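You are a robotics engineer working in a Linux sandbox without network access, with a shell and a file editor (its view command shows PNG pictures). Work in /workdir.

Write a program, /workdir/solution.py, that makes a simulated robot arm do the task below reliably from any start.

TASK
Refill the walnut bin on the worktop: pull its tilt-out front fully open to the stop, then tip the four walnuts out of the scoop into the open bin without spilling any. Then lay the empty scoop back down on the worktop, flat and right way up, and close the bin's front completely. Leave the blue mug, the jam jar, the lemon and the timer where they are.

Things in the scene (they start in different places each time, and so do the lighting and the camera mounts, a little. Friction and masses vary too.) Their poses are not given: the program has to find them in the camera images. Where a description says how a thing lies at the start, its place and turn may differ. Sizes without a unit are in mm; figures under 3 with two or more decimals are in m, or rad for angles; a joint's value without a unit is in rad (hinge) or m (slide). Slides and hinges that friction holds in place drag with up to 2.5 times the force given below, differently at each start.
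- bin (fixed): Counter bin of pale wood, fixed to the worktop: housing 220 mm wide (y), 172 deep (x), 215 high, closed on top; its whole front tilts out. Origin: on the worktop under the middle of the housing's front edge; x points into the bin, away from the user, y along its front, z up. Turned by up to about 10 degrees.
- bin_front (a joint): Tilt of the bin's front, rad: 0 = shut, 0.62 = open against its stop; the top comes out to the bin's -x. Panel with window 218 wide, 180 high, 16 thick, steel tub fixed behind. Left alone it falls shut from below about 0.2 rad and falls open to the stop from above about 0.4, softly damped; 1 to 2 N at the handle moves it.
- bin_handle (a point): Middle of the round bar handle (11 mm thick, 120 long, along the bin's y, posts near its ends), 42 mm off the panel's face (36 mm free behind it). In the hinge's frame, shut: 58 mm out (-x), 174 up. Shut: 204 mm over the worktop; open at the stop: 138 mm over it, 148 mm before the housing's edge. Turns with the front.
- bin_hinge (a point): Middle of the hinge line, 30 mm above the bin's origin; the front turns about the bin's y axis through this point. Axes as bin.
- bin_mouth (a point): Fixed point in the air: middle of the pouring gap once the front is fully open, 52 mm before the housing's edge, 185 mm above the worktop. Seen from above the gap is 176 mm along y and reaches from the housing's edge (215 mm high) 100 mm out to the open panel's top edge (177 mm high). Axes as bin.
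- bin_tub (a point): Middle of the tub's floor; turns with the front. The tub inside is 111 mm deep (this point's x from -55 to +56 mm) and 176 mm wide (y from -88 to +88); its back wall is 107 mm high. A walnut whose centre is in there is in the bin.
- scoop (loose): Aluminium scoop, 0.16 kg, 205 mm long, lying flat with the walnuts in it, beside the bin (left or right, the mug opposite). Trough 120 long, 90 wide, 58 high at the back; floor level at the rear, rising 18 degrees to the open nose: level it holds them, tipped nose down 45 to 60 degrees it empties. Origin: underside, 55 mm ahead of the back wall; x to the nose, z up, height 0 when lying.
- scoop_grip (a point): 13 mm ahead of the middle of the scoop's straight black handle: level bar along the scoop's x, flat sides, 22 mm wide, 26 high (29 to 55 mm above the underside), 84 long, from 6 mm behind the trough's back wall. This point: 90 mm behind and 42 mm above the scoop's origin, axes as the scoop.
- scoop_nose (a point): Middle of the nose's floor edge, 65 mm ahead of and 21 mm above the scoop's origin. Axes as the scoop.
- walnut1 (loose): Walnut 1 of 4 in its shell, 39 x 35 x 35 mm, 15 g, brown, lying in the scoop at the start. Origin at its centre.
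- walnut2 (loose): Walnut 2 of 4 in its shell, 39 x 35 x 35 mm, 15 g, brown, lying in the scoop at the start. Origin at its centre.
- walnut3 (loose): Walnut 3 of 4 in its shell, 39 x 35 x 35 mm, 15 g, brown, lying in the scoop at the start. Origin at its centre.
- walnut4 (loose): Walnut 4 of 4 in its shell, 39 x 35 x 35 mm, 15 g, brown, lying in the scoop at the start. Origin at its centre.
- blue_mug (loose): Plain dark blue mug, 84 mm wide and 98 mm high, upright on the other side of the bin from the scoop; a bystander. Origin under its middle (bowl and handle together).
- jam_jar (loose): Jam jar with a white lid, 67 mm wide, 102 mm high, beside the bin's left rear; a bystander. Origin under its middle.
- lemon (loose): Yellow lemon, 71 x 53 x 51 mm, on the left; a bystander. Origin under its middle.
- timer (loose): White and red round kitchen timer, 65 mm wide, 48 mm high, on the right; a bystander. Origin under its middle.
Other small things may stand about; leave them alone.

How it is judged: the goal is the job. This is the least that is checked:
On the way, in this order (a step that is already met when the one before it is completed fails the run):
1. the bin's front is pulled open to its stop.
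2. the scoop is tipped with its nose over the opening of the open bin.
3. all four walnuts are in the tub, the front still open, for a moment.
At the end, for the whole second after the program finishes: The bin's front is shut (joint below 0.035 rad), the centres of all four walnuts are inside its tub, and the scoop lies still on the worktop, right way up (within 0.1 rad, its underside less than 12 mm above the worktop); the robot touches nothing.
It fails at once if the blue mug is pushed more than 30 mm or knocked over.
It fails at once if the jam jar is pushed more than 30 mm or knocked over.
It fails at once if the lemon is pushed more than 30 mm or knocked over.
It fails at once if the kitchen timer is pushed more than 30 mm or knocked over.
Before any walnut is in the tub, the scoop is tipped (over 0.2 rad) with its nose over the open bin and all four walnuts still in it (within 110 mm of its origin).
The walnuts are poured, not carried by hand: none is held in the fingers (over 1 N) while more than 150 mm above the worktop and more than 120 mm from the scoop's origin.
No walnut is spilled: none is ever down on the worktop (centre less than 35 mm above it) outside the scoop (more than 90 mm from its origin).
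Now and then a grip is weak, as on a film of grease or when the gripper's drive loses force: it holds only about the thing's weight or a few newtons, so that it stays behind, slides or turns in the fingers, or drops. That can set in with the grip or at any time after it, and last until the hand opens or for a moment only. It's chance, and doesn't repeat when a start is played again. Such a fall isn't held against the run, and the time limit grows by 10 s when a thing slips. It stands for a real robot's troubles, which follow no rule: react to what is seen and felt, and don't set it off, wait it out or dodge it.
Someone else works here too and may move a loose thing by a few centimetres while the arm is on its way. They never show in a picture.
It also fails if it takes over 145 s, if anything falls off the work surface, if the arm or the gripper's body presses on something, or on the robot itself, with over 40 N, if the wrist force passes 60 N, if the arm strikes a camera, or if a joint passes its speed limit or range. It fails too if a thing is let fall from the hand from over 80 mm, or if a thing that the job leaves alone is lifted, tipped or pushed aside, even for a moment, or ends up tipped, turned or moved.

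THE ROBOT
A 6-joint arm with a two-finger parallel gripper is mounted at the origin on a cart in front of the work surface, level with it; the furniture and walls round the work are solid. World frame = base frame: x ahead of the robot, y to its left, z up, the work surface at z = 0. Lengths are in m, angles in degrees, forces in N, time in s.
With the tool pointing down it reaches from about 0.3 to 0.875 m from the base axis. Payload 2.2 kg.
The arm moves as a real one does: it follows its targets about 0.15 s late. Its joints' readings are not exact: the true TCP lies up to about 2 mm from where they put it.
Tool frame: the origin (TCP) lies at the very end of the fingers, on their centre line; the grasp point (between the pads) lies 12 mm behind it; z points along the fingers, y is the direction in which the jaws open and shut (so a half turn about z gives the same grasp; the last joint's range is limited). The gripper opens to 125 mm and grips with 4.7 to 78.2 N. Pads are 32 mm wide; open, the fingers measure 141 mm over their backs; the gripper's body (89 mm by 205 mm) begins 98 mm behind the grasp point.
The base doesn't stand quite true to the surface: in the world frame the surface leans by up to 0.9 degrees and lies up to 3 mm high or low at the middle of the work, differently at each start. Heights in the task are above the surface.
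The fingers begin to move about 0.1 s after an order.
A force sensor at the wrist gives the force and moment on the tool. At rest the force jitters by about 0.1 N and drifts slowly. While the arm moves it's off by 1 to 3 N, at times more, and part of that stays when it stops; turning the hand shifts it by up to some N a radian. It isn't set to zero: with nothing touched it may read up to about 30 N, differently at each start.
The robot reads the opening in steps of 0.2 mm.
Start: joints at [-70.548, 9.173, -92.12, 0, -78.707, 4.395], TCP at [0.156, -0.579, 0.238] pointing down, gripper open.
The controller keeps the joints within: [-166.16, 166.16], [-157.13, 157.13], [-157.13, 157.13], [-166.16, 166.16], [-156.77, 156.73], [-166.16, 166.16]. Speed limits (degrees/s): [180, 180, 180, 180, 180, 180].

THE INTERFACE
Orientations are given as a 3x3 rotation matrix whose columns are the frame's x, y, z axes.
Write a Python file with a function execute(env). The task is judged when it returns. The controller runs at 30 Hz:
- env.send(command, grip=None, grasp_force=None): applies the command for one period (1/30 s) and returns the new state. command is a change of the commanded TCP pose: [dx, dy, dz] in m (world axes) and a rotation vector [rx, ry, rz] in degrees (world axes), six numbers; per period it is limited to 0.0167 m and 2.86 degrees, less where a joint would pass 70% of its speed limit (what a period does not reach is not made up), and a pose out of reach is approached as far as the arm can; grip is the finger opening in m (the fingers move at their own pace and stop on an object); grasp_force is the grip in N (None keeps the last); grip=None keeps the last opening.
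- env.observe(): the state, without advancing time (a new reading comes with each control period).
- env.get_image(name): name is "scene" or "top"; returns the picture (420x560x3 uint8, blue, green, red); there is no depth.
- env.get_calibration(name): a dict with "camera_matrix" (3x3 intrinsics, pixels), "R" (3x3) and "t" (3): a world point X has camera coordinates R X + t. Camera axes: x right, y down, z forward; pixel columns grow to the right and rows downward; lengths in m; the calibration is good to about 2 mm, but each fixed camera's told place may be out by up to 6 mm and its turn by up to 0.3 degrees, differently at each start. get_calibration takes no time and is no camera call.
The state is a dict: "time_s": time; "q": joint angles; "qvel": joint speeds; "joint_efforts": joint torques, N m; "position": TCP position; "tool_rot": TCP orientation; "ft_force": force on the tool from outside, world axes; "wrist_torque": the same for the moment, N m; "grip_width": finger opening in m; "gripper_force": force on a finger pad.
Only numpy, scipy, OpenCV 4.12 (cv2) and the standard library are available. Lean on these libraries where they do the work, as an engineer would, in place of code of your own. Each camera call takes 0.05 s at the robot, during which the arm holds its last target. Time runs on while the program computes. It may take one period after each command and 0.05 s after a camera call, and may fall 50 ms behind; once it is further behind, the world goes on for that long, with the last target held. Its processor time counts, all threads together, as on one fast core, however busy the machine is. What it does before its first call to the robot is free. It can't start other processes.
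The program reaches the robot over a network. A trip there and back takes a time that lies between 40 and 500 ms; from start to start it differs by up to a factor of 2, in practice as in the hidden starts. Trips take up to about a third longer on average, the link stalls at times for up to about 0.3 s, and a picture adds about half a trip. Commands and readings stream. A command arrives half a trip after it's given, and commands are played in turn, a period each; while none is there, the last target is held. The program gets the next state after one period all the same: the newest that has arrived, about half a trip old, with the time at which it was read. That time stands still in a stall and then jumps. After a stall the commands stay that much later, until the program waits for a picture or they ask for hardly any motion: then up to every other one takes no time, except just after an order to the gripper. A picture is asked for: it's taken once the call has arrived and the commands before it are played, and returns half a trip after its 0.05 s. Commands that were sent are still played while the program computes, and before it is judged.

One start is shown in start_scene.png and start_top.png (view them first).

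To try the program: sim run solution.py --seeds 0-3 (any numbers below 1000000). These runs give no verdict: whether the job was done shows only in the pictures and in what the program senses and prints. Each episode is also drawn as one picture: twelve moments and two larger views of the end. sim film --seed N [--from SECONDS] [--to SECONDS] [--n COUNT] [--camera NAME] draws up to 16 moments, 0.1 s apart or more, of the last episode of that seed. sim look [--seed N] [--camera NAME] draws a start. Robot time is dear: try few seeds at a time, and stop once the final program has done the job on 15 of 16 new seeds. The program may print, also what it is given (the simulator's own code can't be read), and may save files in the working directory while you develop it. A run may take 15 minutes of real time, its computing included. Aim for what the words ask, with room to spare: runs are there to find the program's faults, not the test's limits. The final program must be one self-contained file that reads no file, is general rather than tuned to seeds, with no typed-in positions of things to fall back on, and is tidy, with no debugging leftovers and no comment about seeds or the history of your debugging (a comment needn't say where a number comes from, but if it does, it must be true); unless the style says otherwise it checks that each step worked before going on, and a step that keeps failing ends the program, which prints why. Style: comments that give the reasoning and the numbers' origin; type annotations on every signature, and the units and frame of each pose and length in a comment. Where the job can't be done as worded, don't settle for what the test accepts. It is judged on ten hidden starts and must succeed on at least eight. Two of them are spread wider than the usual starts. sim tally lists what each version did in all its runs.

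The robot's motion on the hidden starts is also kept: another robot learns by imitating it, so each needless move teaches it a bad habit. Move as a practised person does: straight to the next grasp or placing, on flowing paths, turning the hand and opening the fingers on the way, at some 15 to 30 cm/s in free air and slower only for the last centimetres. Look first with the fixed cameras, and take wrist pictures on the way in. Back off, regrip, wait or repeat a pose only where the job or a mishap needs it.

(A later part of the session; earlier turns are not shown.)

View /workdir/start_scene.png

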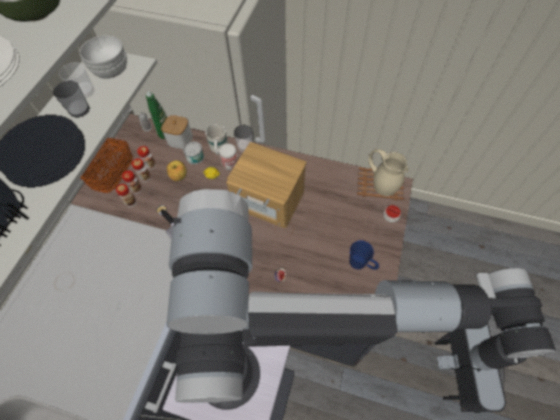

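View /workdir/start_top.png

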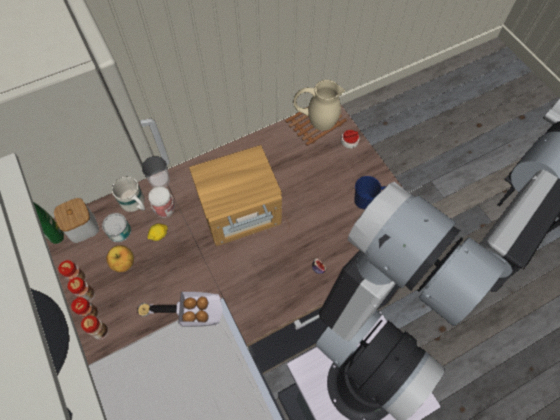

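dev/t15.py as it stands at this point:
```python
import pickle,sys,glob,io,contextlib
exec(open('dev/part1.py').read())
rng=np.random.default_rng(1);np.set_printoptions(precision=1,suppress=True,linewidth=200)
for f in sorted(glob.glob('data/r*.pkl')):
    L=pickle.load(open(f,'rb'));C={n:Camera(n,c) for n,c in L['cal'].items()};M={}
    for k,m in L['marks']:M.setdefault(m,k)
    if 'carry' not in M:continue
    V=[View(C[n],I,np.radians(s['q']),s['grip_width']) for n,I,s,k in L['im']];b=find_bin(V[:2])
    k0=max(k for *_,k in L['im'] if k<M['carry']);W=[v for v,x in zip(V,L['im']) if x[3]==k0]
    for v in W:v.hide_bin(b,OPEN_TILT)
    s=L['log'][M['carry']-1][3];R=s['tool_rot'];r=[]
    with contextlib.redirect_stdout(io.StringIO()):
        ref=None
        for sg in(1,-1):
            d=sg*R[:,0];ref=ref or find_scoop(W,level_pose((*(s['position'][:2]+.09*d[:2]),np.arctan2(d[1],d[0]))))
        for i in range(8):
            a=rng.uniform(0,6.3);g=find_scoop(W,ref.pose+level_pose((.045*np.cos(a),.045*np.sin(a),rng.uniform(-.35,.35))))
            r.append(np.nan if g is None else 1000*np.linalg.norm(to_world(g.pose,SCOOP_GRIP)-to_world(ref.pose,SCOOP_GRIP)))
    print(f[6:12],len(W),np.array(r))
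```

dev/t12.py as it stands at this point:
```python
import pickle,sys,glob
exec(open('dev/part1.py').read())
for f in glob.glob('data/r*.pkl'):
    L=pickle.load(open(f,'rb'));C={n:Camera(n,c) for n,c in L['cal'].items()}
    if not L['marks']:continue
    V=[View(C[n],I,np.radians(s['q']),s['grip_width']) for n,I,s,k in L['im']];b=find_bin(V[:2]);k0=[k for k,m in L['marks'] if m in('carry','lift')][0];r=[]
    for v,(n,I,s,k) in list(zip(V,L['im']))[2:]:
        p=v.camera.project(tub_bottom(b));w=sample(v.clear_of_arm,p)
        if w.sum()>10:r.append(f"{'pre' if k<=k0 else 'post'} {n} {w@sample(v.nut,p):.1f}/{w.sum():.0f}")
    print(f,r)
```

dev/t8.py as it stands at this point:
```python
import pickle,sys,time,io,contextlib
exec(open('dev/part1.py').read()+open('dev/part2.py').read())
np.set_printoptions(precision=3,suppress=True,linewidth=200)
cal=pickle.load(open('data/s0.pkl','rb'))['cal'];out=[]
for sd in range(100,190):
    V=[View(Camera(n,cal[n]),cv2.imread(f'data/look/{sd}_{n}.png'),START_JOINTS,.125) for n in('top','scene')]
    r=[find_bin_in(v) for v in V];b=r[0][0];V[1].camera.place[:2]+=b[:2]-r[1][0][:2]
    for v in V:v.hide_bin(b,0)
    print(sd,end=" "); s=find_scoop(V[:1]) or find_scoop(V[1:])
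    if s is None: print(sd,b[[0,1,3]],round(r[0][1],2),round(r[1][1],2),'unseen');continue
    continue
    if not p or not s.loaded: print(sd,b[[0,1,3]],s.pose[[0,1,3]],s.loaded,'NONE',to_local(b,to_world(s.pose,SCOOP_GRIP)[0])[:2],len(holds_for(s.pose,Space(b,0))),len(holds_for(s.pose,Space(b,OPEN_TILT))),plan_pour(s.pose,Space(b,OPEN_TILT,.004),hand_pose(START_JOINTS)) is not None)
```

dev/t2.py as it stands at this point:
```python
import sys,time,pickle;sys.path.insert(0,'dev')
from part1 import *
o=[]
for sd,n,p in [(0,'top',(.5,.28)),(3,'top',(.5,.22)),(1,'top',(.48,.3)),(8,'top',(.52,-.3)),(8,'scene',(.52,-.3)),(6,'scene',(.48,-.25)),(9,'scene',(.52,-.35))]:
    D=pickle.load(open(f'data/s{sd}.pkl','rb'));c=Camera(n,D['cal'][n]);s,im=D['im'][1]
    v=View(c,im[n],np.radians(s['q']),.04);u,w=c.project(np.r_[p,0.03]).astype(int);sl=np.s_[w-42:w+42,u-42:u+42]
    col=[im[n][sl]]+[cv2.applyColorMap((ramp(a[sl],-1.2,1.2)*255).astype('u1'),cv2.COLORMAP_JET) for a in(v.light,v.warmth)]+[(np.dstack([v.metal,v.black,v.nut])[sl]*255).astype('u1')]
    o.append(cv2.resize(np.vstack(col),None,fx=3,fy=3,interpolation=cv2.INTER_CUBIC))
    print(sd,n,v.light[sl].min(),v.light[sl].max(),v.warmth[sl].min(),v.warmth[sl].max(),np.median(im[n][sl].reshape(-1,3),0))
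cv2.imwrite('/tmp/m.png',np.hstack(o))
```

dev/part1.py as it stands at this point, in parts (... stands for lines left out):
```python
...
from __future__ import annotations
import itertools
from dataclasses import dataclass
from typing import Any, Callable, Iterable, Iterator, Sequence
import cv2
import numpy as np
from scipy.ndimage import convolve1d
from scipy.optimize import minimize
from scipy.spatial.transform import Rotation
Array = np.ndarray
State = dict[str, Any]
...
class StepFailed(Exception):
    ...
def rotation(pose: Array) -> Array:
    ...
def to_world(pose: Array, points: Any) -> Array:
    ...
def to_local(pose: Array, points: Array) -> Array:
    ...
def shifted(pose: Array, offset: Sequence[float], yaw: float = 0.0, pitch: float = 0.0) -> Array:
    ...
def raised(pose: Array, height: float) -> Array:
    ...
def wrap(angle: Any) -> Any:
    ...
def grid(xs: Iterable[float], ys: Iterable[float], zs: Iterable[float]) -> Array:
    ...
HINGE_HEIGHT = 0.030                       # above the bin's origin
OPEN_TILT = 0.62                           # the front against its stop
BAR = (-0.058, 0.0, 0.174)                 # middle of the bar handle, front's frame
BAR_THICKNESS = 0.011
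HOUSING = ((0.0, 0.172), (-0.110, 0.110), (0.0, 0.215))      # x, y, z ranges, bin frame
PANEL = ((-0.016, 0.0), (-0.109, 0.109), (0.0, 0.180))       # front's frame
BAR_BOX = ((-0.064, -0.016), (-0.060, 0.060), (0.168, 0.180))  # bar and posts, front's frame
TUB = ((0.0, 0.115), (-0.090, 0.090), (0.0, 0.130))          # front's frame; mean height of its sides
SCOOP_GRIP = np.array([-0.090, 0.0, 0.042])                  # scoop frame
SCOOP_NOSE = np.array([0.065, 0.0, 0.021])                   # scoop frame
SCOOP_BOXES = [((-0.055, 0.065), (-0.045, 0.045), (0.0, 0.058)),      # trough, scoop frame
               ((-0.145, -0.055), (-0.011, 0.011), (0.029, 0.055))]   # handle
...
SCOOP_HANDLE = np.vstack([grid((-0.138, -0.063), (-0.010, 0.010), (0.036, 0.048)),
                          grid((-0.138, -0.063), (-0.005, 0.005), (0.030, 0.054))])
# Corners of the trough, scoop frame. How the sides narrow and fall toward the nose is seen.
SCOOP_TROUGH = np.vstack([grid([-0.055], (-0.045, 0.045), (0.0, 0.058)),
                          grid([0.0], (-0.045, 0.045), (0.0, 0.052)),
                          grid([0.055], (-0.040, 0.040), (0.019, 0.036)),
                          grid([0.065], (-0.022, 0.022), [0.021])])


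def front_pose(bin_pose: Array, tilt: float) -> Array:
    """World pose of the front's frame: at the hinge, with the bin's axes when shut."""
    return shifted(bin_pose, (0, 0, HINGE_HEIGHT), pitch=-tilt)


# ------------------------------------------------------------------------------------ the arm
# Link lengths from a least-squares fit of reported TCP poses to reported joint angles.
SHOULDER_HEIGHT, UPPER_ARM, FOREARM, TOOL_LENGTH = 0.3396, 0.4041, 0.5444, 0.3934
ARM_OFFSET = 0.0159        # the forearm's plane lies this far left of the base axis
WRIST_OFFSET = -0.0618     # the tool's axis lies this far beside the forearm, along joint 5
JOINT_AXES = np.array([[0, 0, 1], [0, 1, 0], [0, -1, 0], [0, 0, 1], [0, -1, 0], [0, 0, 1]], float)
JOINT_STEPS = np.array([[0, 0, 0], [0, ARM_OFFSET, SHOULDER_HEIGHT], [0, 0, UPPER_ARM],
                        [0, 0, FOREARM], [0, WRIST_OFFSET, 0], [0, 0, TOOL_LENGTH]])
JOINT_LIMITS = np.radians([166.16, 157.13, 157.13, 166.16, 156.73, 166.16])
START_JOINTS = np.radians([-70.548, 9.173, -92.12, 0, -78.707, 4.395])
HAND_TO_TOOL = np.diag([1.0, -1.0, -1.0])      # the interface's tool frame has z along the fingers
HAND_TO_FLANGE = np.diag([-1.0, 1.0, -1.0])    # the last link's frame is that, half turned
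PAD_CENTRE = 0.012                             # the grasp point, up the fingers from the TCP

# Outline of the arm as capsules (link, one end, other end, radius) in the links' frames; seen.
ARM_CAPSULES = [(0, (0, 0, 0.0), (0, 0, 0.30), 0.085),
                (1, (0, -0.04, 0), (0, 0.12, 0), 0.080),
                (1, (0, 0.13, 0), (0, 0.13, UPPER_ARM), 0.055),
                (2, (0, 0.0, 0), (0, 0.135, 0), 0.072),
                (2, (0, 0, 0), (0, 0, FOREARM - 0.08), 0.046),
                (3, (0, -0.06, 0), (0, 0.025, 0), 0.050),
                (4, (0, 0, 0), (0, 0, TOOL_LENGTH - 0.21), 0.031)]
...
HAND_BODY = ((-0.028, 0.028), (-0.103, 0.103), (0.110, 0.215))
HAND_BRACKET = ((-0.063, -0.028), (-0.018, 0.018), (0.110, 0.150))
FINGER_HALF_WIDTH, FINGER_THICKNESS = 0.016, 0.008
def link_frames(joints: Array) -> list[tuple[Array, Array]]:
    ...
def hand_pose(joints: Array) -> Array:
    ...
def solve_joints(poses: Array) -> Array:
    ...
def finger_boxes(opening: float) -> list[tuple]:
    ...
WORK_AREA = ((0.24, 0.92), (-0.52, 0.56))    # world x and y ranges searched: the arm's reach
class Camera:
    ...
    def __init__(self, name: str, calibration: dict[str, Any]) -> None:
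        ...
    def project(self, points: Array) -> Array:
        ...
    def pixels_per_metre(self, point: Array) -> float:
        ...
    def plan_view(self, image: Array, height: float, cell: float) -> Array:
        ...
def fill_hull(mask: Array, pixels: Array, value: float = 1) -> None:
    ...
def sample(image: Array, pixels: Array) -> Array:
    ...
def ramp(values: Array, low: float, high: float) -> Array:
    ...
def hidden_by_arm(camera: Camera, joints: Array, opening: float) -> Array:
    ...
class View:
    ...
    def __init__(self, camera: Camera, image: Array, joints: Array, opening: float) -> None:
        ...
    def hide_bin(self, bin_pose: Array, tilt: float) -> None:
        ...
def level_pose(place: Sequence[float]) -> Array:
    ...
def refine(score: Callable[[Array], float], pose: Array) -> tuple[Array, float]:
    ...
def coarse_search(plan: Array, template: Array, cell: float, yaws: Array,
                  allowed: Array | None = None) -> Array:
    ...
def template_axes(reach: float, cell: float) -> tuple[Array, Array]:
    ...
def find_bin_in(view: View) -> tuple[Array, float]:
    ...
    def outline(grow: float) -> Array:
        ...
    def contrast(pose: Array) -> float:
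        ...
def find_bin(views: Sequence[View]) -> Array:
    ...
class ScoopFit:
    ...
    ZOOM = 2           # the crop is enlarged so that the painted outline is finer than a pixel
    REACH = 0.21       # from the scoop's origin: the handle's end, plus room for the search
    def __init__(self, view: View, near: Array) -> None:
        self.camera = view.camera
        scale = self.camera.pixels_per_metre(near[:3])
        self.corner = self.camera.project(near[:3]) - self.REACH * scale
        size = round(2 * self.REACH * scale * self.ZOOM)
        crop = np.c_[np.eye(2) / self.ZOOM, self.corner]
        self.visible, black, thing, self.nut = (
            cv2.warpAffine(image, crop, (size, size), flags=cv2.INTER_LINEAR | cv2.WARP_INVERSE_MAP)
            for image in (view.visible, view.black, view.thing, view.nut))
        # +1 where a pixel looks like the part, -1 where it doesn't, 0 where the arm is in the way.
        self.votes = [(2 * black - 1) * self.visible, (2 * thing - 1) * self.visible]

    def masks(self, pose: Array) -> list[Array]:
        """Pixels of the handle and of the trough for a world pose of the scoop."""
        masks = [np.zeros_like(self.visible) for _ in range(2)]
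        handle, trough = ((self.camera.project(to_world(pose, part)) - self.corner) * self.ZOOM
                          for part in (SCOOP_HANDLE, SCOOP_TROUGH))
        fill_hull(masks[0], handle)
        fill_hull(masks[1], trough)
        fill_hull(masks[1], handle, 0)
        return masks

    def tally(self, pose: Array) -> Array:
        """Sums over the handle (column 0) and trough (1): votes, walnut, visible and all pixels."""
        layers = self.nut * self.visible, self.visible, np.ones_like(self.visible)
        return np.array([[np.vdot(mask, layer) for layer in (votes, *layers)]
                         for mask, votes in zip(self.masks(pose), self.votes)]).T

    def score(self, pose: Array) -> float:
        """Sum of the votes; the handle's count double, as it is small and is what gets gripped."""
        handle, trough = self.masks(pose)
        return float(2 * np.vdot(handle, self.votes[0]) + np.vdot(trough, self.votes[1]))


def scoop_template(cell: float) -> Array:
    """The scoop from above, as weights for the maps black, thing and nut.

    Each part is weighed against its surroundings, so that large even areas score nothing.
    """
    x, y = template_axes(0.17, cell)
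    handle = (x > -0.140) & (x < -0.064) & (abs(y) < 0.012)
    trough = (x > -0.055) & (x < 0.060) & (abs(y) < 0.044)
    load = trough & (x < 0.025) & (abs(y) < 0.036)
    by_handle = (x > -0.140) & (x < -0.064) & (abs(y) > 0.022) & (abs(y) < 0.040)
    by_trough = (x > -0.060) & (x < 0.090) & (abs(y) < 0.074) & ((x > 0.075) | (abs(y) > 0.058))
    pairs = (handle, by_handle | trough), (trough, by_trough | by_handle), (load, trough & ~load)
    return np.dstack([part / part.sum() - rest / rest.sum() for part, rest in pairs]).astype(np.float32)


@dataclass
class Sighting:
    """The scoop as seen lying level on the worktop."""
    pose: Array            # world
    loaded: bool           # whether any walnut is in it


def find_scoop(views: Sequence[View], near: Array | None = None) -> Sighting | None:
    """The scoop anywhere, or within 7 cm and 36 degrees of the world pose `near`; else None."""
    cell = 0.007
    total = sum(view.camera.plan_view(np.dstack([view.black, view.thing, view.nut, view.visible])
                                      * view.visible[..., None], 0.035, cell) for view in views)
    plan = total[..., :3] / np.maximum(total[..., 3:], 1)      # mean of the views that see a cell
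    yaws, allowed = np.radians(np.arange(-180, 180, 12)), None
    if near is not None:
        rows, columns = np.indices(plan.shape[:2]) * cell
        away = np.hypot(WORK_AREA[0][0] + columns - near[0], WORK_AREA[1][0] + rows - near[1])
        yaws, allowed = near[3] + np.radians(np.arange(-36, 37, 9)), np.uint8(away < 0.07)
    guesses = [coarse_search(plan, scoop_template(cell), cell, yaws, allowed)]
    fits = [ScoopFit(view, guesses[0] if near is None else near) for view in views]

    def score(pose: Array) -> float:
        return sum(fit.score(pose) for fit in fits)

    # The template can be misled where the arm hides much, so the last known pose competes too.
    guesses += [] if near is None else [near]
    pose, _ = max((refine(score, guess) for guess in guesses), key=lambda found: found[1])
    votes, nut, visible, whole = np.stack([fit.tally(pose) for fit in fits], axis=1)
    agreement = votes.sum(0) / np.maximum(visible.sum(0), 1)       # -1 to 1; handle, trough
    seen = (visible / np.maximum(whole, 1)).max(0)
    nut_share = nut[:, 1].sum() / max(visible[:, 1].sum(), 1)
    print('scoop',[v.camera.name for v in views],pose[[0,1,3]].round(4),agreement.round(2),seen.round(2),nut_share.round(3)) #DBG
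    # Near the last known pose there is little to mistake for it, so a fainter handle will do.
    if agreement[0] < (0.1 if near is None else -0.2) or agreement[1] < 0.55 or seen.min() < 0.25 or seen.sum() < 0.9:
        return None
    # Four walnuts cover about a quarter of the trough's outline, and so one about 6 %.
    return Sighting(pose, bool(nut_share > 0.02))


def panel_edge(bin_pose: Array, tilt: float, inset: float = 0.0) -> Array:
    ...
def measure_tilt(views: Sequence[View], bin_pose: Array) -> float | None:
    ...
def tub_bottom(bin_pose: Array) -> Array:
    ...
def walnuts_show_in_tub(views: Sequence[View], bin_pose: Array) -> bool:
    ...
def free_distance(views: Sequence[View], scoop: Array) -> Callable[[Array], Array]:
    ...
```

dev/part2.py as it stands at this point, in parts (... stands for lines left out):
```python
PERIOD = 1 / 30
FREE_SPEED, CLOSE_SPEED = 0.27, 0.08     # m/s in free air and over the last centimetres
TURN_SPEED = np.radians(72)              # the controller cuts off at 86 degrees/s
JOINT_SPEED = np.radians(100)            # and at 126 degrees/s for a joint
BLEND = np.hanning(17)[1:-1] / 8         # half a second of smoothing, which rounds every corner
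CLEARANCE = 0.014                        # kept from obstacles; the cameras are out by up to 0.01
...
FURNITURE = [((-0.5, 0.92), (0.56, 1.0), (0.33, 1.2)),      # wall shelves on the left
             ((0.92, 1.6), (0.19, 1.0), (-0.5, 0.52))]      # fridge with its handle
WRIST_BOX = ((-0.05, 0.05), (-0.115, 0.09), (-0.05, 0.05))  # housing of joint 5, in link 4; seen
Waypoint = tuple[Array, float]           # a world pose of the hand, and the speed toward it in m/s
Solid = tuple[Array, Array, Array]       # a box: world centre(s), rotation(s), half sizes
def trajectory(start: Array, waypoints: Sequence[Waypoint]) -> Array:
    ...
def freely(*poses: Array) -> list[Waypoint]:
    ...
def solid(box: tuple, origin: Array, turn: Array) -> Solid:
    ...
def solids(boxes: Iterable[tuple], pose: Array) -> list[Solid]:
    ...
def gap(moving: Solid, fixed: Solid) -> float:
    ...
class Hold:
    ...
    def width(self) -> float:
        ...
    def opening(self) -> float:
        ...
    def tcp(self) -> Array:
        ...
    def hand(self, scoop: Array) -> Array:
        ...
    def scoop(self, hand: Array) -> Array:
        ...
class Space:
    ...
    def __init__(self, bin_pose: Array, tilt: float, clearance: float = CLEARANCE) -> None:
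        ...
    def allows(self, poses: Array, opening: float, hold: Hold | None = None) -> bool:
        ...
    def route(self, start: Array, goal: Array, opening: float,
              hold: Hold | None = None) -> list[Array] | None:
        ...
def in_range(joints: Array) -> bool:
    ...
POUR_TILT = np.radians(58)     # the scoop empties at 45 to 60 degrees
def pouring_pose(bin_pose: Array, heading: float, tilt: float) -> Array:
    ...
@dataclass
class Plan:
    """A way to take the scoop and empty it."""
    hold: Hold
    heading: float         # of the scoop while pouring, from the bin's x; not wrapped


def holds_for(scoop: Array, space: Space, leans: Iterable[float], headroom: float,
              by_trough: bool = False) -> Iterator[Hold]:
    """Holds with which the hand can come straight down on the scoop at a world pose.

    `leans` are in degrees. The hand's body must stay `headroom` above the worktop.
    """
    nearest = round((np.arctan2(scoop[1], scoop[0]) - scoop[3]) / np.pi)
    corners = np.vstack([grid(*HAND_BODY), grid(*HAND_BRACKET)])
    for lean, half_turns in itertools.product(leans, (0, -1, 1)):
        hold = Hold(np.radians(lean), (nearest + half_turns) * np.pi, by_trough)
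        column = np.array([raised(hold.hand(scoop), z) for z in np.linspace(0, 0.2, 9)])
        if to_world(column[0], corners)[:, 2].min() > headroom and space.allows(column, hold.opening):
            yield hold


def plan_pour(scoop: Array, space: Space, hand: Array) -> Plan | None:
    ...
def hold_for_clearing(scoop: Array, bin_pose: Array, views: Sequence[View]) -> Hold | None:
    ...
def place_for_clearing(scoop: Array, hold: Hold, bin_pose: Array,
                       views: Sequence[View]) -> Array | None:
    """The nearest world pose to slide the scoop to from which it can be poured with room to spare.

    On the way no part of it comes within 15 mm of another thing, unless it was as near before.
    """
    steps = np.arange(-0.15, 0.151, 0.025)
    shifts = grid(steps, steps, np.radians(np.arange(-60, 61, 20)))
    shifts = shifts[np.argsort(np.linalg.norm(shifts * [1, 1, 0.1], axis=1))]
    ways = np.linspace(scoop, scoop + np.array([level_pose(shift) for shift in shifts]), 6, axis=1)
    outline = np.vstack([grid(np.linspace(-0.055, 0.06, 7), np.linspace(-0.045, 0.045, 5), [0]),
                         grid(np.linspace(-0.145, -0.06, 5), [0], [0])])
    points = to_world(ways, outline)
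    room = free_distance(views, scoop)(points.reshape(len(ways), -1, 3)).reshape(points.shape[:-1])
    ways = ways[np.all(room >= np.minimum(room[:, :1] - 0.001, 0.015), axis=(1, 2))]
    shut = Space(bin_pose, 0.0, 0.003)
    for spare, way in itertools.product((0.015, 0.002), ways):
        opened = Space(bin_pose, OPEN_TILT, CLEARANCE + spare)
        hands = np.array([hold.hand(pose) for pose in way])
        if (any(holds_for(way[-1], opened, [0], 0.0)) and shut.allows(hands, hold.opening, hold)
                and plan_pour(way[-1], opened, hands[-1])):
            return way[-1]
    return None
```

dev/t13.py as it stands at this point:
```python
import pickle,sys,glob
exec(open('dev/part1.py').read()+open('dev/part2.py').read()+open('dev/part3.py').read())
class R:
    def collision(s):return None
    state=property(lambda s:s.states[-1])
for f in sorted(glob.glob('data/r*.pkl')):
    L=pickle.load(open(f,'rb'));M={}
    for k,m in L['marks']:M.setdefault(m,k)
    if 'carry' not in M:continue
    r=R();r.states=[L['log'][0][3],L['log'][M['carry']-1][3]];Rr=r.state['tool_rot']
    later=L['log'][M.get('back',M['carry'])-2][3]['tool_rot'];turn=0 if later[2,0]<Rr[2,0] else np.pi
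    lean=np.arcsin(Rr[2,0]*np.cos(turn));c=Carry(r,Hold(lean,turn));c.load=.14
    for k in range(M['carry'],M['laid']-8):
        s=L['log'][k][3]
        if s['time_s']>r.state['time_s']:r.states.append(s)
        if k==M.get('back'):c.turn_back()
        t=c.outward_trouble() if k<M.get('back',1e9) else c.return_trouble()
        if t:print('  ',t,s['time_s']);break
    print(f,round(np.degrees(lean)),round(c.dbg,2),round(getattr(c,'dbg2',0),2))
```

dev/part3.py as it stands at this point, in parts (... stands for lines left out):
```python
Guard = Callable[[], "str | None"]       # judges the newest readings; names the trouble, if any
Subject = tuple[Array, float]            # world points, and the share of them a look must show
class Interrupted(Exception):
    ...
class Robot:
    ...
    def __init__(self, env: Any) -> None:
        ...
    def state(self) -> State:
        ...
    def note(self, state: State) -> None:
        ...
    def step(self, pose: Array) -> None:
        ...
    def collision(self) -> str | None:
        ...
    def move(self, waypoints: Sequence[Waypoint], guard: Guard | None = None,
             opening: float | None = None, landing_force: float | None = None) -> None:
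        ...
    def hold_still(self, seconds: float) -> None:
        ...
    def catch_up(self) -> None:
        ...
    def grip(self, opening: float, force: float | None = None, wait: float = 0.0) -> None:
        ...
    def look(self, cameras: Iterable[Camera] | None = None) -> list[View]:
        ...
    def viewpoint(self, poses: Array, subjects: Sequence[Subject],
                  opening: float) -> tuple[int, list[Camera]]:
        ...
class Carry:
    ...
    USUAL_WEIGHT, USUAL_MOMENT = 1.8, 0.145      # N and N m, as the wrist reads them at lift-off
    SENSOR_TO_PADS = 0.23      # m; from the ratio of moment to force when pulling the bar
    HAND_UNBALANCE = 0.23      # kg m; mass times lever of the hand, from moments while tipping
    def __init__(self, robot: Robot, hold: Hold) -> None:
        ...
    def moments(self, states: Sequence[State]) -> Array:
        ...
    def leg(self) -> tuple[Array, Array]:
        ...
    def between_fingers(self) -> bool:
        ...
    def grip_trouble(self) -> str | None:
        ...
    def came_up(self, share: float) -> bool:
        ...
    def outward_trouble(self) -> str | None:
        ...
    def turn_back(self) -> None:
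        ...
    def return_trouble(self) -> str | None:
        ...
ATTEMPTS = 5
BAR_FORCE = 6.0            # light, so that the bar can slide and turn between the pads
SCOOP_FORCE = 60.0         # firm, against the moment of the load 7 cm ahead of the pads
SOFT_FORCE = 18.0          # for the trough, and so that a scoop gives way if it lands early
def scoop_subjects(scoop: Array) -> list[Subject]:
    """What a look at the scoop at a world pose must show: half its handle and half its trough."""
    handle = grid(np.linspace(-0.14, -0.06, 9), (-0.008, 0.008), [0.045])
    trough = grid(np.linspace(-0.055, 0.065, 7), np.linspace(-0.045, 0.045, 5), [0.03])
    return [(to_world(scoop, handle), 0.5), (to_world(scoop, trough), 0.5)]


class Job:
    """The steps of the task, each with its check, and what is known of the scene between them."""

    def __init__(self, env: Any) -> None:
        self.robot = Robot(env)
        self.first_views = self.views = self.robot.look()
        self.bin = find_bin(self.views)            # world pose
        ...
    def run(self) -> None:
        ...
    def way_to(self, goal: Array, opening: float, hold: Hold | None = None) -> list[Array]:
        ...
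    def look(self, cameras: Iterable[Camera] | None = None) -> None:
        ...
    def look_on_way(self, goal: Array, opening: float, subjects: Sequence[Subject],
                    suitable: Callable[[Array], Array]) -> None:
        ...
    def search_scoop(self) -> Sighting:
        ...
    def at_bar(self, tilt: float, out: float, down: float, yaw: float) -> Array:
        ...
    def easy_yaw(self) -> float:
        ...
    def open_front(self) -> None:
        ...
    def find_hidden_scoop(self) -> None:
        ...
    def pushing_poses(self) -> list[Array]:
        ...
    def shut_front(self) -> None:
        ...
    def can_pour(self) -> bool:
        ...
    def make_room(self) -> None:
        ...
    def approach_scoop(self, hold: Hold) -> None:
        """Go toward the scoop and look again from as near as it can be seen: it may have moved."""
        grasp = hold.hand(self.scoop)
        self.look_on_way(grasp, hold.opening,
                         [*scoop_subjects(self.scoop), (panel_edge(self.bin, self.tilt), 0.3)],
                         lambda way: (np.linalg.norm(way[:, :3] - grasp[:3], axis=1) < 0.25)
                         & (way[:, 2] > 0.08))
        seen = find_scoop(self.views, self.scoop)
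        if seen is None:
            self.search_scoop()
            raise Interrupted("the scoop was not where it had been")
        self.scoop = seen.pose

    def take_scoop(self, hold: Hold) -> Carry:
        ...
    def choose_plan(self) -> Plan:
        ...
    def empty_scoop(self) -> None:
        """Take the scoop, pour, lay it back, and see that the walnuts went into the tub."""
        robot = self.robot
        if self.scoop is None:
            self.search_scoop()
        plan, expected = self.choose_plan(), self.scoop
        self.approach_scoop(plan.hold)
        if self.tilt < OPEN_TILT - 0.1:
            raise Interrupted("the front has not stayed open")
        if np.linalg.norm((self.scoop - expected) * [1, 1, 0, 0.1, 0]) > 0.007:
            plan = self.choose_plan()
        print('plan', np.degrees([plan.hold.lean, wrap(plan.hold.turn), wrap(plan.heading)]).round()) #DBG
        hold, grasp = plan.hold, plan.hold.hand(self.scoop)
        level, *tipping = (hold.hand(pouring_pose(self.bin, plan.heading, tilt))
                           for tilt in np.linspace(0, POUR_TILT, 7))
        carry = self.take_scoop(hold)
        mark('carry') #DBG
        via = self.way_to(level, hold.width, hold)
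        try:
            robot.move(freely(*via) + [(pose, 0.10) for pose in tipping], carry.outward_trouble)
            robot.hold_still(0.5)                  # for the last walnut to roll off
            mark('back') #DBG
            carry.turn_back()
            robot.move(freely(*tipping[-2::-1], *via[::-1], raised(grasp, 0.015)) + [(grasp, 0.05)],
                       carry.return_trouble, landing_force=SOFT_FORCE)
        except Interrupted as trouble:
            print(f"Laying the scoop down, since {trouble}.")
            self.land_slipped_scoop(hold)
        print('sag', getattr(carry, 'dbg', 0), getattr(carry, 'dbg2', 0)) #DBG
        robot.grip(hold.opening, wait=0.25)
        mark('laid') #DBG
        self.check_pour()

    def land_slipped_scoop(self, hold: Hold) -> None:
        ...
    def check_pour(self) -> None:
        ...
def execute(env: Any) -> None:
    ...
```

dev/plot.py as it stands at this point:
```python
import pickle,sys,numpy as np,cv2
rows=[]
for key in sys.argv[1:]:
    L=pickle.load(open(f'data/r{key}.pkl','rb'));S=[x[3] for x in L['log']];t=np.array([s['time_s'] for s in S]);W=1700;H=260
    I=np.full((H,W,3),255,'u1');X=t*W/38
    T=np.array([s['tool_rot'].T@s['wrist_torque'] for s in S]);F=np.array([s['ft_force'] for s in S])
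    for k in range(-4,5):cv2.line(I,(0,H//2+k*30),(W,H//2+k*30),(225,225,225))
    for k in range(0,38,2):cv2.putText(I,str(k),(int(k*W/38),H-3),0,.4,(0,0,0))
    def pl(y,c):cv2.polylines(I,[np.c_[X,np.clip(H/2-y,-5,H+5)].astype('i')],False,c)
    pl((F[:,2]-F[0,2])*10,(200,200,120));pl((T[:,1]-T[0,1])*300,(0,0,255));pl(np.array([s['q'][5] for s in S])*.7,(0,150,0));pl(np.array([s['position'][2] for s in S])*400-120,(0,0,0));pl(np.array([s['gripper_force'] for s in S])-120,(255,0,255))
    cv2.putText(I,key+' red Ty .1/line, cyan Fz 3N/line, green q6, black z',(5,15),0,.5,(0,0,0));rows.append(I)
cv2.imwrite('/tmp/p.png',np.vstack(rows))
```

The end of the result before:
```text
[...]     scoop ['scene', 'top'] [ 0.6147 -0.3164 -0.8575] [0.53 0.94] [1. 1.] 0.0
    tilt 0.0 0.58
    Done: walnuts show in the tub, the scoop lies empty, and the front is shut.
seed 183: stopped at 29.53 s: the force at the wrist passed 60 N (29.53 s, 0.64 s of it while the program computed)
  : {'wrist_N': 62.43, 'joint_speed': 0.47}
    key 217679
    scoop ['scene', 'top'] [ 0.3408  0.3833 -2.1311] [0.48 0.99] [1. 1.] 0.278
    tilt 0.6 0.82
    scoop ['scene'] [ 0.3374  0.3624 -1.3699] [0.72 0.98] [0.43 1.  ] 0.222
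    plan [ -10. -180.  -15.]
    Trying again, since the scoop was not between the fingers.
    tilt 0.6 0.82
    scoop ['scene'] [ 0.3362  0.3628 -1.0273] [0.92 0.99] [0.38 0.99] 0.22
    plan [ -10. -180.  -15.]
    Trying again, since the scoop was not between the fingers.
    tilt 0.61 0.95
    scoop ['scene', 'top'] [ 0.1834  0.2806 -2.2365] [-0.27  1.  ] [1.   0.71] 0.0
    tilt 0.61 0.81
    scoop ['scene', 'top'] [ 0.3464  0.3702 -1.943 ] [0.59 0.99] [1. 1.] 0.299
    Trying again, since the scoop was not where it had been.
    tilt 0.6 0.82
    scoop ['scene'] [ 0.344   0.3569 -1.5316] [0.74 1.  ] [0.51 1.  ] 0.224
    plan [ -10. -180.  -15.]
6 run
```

```bash
cd /workdir; cat > dev/t16.py <<'E'
import pickle,sys
exec(open('dev/part1.py').read()+open('dev/part2.py').read())
np.set_printoptions(precision=3,suppress=True,linewidth=200)
L=pickle.load(open('data/r217679.pkl','rb'));C={n:Camera(n,c) for n,c in L['cal'].items()}
V=[View(C[n],I,np.radians(s['q']),s['grip_width']) for n,I,s,k in L['im']];b=find_bin(V[:2]);o=[]
for v,(n,I,s,k) in zip(V[1:],L['im'][1:]):
    u,w=v.camera.project(np.array([.36,.39,.03])).astype(int);sl=np.s_[w-48:w+48,u-48:u+48]
    o.append(cv2.resize(np.vstack([I[sl],(np.dstack([v.thing,v.black,v.nut])[sl]*255*(.3+.7*v.visible[sl][...,None])).astype('u1')]),None,fx=3,fy=3,interpolation=cv2.INTER_CUBIC))
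cv2.imwrite('/tmp/m.png',np.hstack(o[:6]))
L=pickle.load(open('data/r226496.pkl','rb'));C={n:Camera(n,c) for n,c in L['cal'].items()}
V=[View(C[n],I,np.radians(s['q']),s['grip_width']) for n,I,s,k in L['im']];b=find_bin(V[:2]);s=L['log'][-1][3];h=hand_pose(np.radians(s['q']));print(b,h,s['q'],to_local(b,h[:3]))
sp=Space(b,0,.004)
for sg in(1,-1):
    g=np.r_[to_world(front_pose(b,0),BAR)[0]+[0,0,.03],b[3]+sg*np.pi/2,0];print(sp.route(h,g,.04),np.degrees(solve_joints(g[None])))
    T=trajectory(h,freely(raised(h,.245-h[2]),raised(g,.245-g[2]),g))[::3];print([int(sp.allows(x[None],.04)) for x in T])
E
python3 dev/t16.py
```

View /tmp/m.png

```text
[0.586 0.095 0.    0.063 0.   ] [ 0.612  0.286  0.035 -0.951 -0.523] [ 44.928  32.204 -95.53  -33.857 -62.197 118.213] [0.038 0.189 0.035]
None [[  14.763    0.302 -102.033    0.     -77.665  -78.845]]
[1, 1, 0, 0, 0, 0, 0, 0, 0, 0, 0, 1, 1, 1, 1, 1, 1, 1, 1, 1, 1, 1, 1, 1, 1, 1, 1, 1, 1, 1, 1, 1, 1, 1, 1]
None [[  14.763    0.302 -102.033    0.     -77.665  101.155]]
[1, 1, 0, 0, 0, 0, 0, 0, 0, 0, 0, 1, 1, 1, 1, 1, 1, 1, 1, 1, 1]
```

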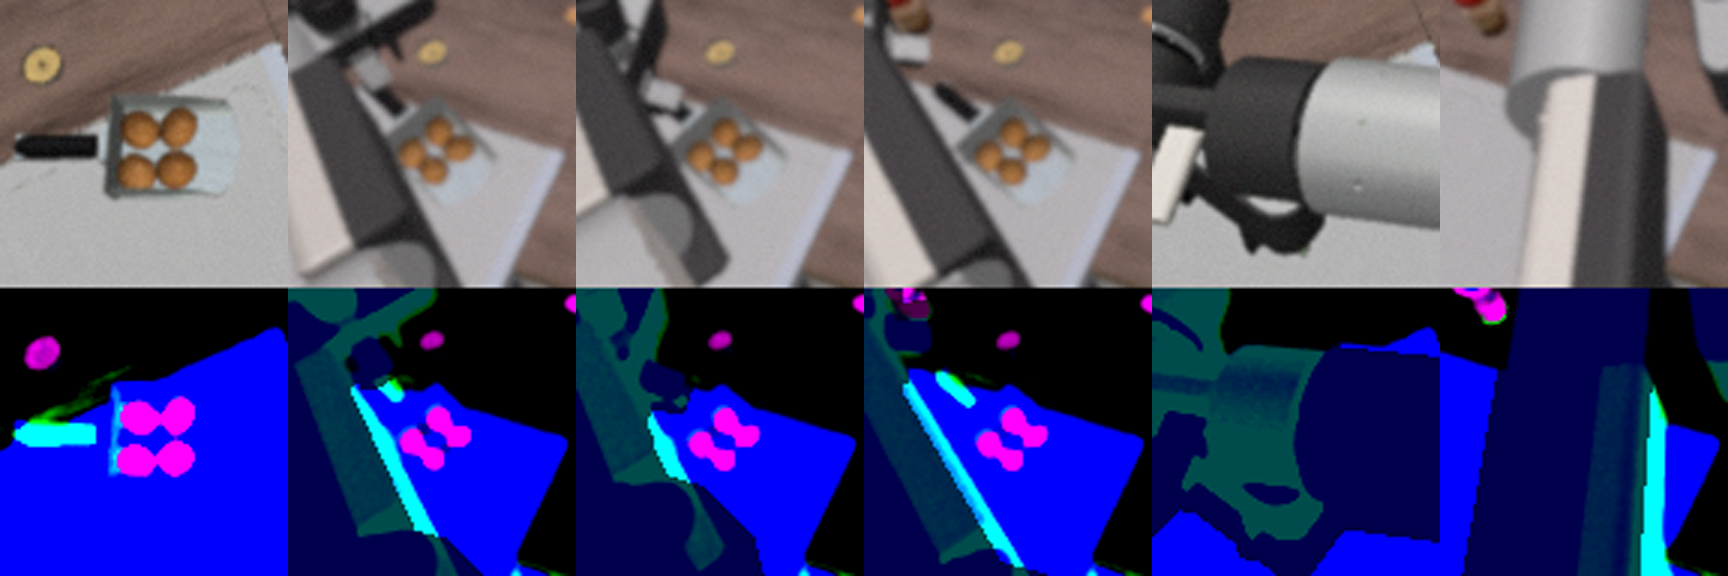

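```bash
cd /workdir; python3 - <<'E'
s=open('dev/part1.py').read()
s=s.replace("                (2, (0, 0, 0), (0, 0, FOREARM - 0.08), 0.046),\n","                (2, (0, -0.012, 0), (0, -0.006, 0.31), 0.054),\n                (2, (0, 0, 0.31), (0, 0, FOREARM - 0.08), 0.048),\n")
s=s.replace('''        self.visible, black, thing, self.nut = (''','''        self.visible, black, thing, self.nut = (''')
s=s.replace('''        # +1 where a pixel looks like the part, -1 where it doesn't, 0 where the arm is in the way.
        self.votes = [(2 * black - 1) * self.visible, (2 * thing - 1) * self.visible]
''','''        # +1 where a pixel looks like the part, -1 where it doesn't, 0 where the arm is in the way.
        self.votes = [(2 * black - 1) * self.visible, (2 * thing - 1) * self.visible]
        # On the grey side counter the trough has no outline, so grey areas wider than it abstain.
        radius = 0.065 * scale * self.ZOOM
        cores = cv2.distanceTransform(np.uint8(thing * self.visible > 0.5), cv2.DIST_L2, 3) > radius
        wide = cv2.distanceTransform(np.uint8(~cores), cv2.DIST_L2, 3) < radius
        self.weights = [2 * self.votes[0], self.votes[1] * ~wide, self.nut * self.visible]
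''')
a=s.index("    def masks(");b=s.index("    def tally(")
s=s[:a]+'''    def masks(self, pose: Array) -> list[Array]:
        """Pixels of the handle, the trough and its load, for a world pose of the scoop."""
        masks = [np.zeros_like(self.visible) for _ in range(3)]
        parts = [(self.camera.project(to_world(pose, part)) - self.corner) * self.ZOOM
                 for part in (SCOOP_HANDLE, SCOOP_TROUGH, SCOOP_LOAD)]
        for mask, part in zip(masks, parts):
            fill_hull(mask, part)
        fill_hull(masks[1], parts[0], 0)
        return masks

'''+s[b:]
s=s.replace('''        handle, trough = self.masks(pose)
        return float(2 * np.vdot(handle, self.votes[0]) + np.vdot(trough, self.votes[1]))''','''        return float(sum(map(np.vdot, self.masks(pose), self.weights)))''')
s=s.replace('''

def front_pose(''','''SCOOP_LOAD = grid((-0.050, 0.024), (-0.037, 0.037), (0.008, 0.030))    # where walnuts lie; seen


def front_pose(''',1)
s=s.replace('''    loaded: bool           # whether any walnut is in it
''','''    loaded: bool           # whether any walnut is in it
    handle_seen: float     # the share of its handle that was in sight
''').replace("bool(nut_share > 0.02))","bool(nut_share > 0.02), float(seen[0]))")
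open('dev/part1.py','w').write(s)
s=open('dev/part2.py').read()
s=s.replace('''        if (any(holds_for(way[-1], opened, [0], 0.0)) and shut.allows(hands, hold.opening, hold)
                and plan_pour''','''        if (any(holds_for(way[-1], opened, [0], 0.0)) and shut.allows(hands, hold.opening, hold)
                and shut.allows(column_above(hands[-1]), hold.opening) and plan_pour''')
s=s.replace("        column = np.array([raised(hold.hand(scoop), z) for z in np.linspace(0, 0.2, 9)])\n","        column = column_above(hold.hand(scoop))\n")
s=s.replace('''def holds_for(''','''def column_above(hand: Array) -> Array:
    """World poses (n, 5) straight up from one, to above the bin."""
    return np.linspace(hand, raised(hand, 0.22), 9)


def holds_for(''').replace("shut = Space(bin_pose, 0.0, 0.003)","shut = Space(bin_pose, 0.0, 0.005)")
open('dev/part2.py','w').write(s)
s=open('dev/part3.py').read()
s=s.replace('''        if seen is None:
            self.search_scoop()
            raise Interrupted("the scoop was not where it had been")''','''        # A move is believed only from a good view; else the arm backs off for one.
        if seen is None or (shift_between(seen.pose, self.scoop) > 0.015 and seen.handle_seen < 0.55):
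            self.search_scoop()
            raise Interrupted("the scoop was not where it had been")''')
s=s.replace("np.linalg.norm((self.scoop - expected) * [1, 1, 0, 0.1, 0]) > 0.007","shift_between(self.scoop, expected) > 0.007")
s=s.replace('''class Job:''','''def shift_between(one: Array, other: Array) -> float:
    """How far the scoop's handle or nose moves, at most, between two world poses."""
    ends = [SCOOP_GRIP, SCOOP_NOSE]
    return float(np.linalg.norm(to_world(one, ends) - to_world(other, ends), axis=1).max())


class Job:''')
open('dev/part3.py','w').write(s)
E
cat > dev/t17.py <<'E'
import pickle,sys,glob,io,contextlib
exec(open('dev/part1.py').read())
np.set_printoptions(precision=3,suppress=True,linewidth=200)
# leak map: grey/black pixels just outside the mask
o=[]
for key in (217679,226496,252394,240441):
    L=pickle.load(open(f'data/r{key}.pkl','rb'));C={n:Camera(n,c) for n,c in L['cal'].items()}
    V=[View(C[n],I,np.radians(s['q']),s['grip_width']) for n,I,s,k in L['im']];b=find_bin(V[:2]);p=find_scoop(V[:2])
    for i,(v,(n,I,s,k)) in enumerate(zip(V,L['im'])):
        if key==217679 and i>1:find_scoop([v],p.pose)
        if i in(2,3) :
            J=I.copy();cv2.drawContours(J,cv2.findContours(np.uint8(1-v.clear_of_arm),cv2.RETR_LIST,cv2.CHAIN_APPROX_NONE)[0],-1,(0,255,0));o.append(J[90:,30:500])
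cv2.imwrite('/tmp/m.png',np.vstack([np.hstack(o[:4]),np.hstack(o[4:7]+[o[0]*0] if len(o)<8 else o[4:8])]))
E
python3 dev/t17.py; OMP_NUM_THREADS=1 python3 dev/t15.py 2>&1 | tail -32
```

View /tmp/m.png

```text
scoop ['scene', 'top'] [ 0.345  0.378 -2.076] [0.52 0.99] [1. 1.] 0.289
scoop ['scene'] [ 0.358  0.393 -2.061] [0.54 0.89] [0.4  0.84] 0.299
scoop ['scene'] [ 0.358  0.388 -1.843] [-0.87  0.93] [0.02 0.91] 0.282
scoop ['scene'] [ 0.355  0.391 -1.97 ] [0.28 0.94] [0.93 0.95] 0.276
scoop ['top'] [ 0.249  0.4   -2.507] [0. 1.] [0.   0.43] 0.0
scoop ['scene'] [ 0.354  0.292 -1.479] [0.   0.93] [0.   0.32] 0.0
scoop ['top'] [ 0.349  0.371 -1.92 ] [0.6  0.99] [1. 1.] 0.304
scoop ['scene'] [ 0.358  0.382 -1.444] [0.   0.96] [0.   0.74] 0.265
scoop ['scene', 'top'] [0.569 0.35  2.546] [0.43 0.89] [1. 1.] 0.264
scoop ['scene', 'top'] [ 0.515 -0.267 -2.705] [0.52 0.92] [1.   0.93] 0.236
scoop ['scene', 'top'] [0.678 0.461 2.437] [-0.46  0.18] [1. 1.] 0.451
215265 2 [0.6 0.2 0.8 0.9 0.9 1.1 1.1 0.2]
223380 1 [1.3 0.7 0.8 1.2 0.7 0.9 0.2 1. ]
223871 1 [0.5 0.2 0.8 1.  1.2 0.3 0.9 0.9]
230997 2 [1.  0.2 0.6 0.7 1.4 0.5 0.6 0.6]
231269 2 [0.6 0.6 0.5 0.5 0.4 0.7 0.7 0.6]
234269 2 [1.5 0.5 0.5 0.3 1.6 1.4 1.1 1. ]
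234717 1 [0.5 0.5 0.3 0.3 0.4 0.8 0.6 0.5]
236567 2 [0.7 0.5 0.6 0.2 0.6 1.1 0.9 0.3]
239266 2 [1.  0.7 0.6 0.3 0.1 0.6 0.5 0.3]
240441 2 [0.5 0.9 0.6 0.3 0.8 0.5 0.7 0.4]
240704 2 [0.9 0.4 0.3 0.8 0.5 0.2 0.8 0.6]
242401 2 [1.1 0.9 0.5 0.4 0.6 1.1 1.3 1. ]
245832 1 [1.1 0.3 0.2 1.1 2.  1.1 1.  1.2]
247408 1 [0.2 0.6 0.4 0.3 0.6 0.8 0.7 0.3]
249244 2 [0.8 0.6 0.2 0.3 0.8 0.2 0.2 0.4]
252394 1 [0.5 0.9 0.8 0.3 0.7 0.1 0.2 0.7]
253593 2 [0.1 0.2 0.2 0.3 0.3 0.4 0.1 0.5]
254067 1 [0.7 1.1 1.5 0.5 0.2 1.2 0.3 0.1]
255034 2 [1.5 1.7 0.8 1.2 1.4 0.9 0.7 1.1]
256210 1 [0.3 0.2 0.2 0.3 0.7 0.5 0.3 0. ]
256345 2 [0.4 0.4 0.8 0.3 1.  0.1 0.3 0.3]
257669 1 [0.7 0.4 0.4 0.4 1.  0.8 0.8 0.4]
259783 1 [0.  0.7 3.6 0.4 0.2 1.8 0.3 0.6]
260283 2 [0.7 0.4 0.8 0.3 0.9 0.5 0.7 0.7]
264563 2 [1.1 1.5 0.4 2.3 1.1 0.9 0.1 1.5]
```

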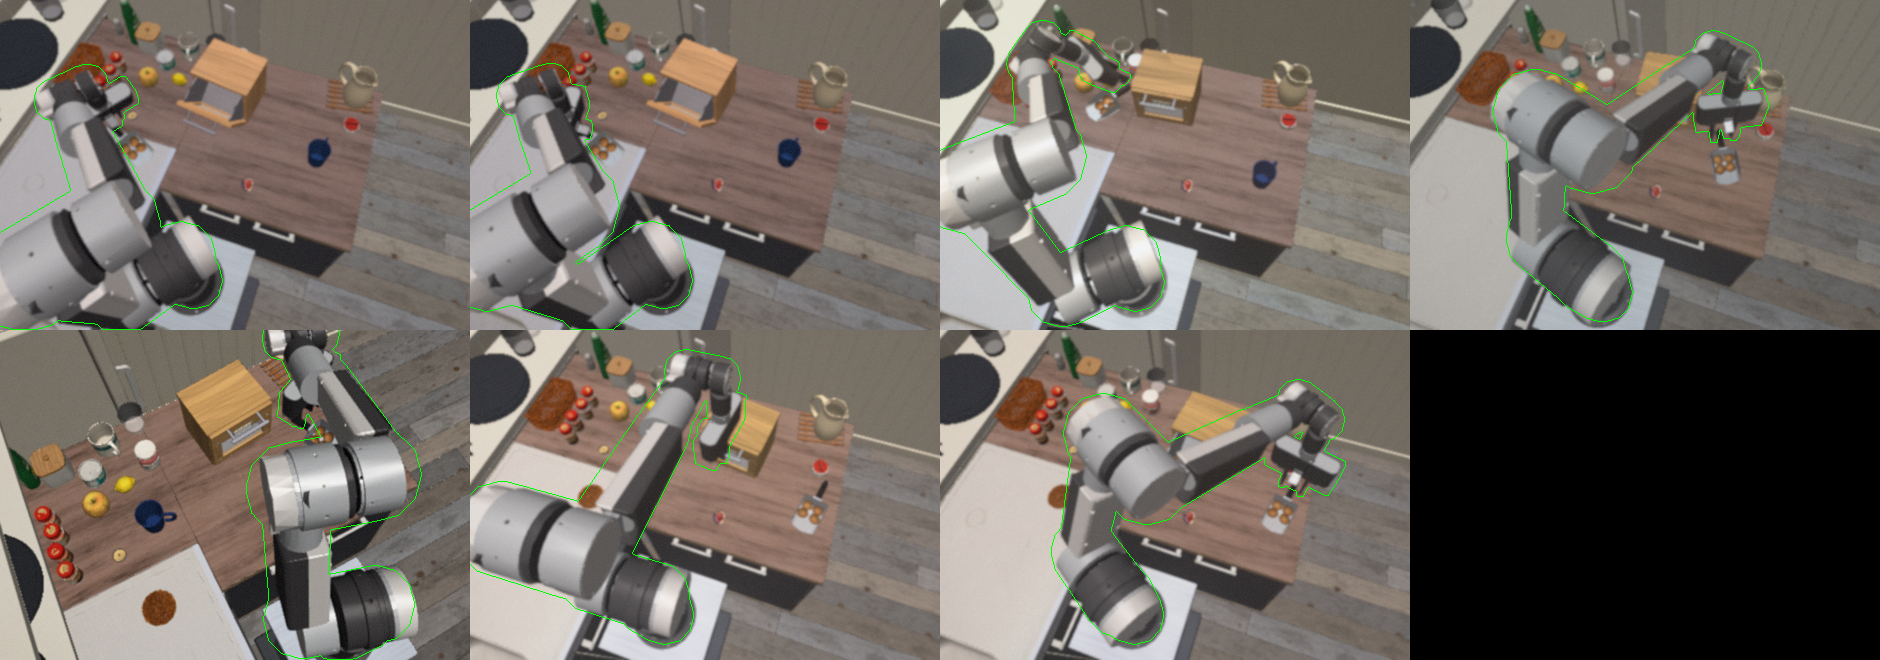

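```bash
cd /workdir; sed -i 's/(2, (0, -0.012, 0), (0, -0.006, 0.31), 0.054)/(2, (0, -0.020, 0), (0, -0.010, 0.31), 0.052)/' dev/part1.py; cat > dev/t18.py <<'E'
import pickle,sys
exec(open('dev/part1.py').read())
np.set_printoptions(precision=3,suppress=True,linewidth=200)
L=pickle.load(open(f'data/r217679.pkl','rb'));C={n:Camera(n,c) for n,c in L['cal'].items()}
V=[View(C[n],I,np.radians(s['q']),s['grip_width']) for n,I,s,k in L['im']];print([find_bin_in(v) for v in V[:2]]);b=find_bin(V[:2]);p=find_scoop(V[:2]).pose;o=[]
for i in(1,2,4,7):
    v=V[i];q=find_scoop([v],p).pose;f=ScoopFit(v,p)
    I=cv2.warpAffine(L['im'][i][1],np.c_[np.eye(2)/4,f.corner],tuple(2*np.array(f.visible.shape)),flags=cv2.INTER_CUBIC|cv2.WARP_INVERSE_MAP)
    for part in(SCOOP_HANDLE,SCOOP_TROUGH,SCOOP_LOAD):cv2.polylines(I,[cv2.convexHull(((v.camera.project(to_world(q,part))-f.corner)*4).astype('i'))],True,(0,255,0))
    o.append(np.vstack([cv2.resize(I,(450,450)),cv2.resize(np.uint8(np.dstack(f.weights).clip(-1,1)*127+127),(450,450))]))
cv2.imwrite('/tmp/m.png',np.hstack(o))
E
python3 dev/t18.py
```

View /tmp/m.png

```text
[(array([ 0.6  ,  0.122,  0.   , -0.139,  0.   ]), np.float64(0.5746261477470398)), (array([ 0.616,  0.126,  0.   , -0.13 ,  0.   ]), np.float64(0.6378973722457886))]
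scoop ['scene', 'top'] [ 0.345  0.378 -2.076] [0.52 0.99] [1. 1.] 0.289
scoop ['top'] [ 0.351  0.372 -2.005] [0.63 0.98] [1. 1.] 0.303
scoop ['scene'] [ 0.359  0.391 -2.028] [0.48 0.87] [0.39 0.77] 0.288
scoop ['scene'] [ 0.359  0.393 -1.941] [0.33 0.91] [0.89 0.88] 0.293
scoop ['top'] [ 0.349  0.371 -1.919] [0.61 0.99] [1. 1.] 0.303
```

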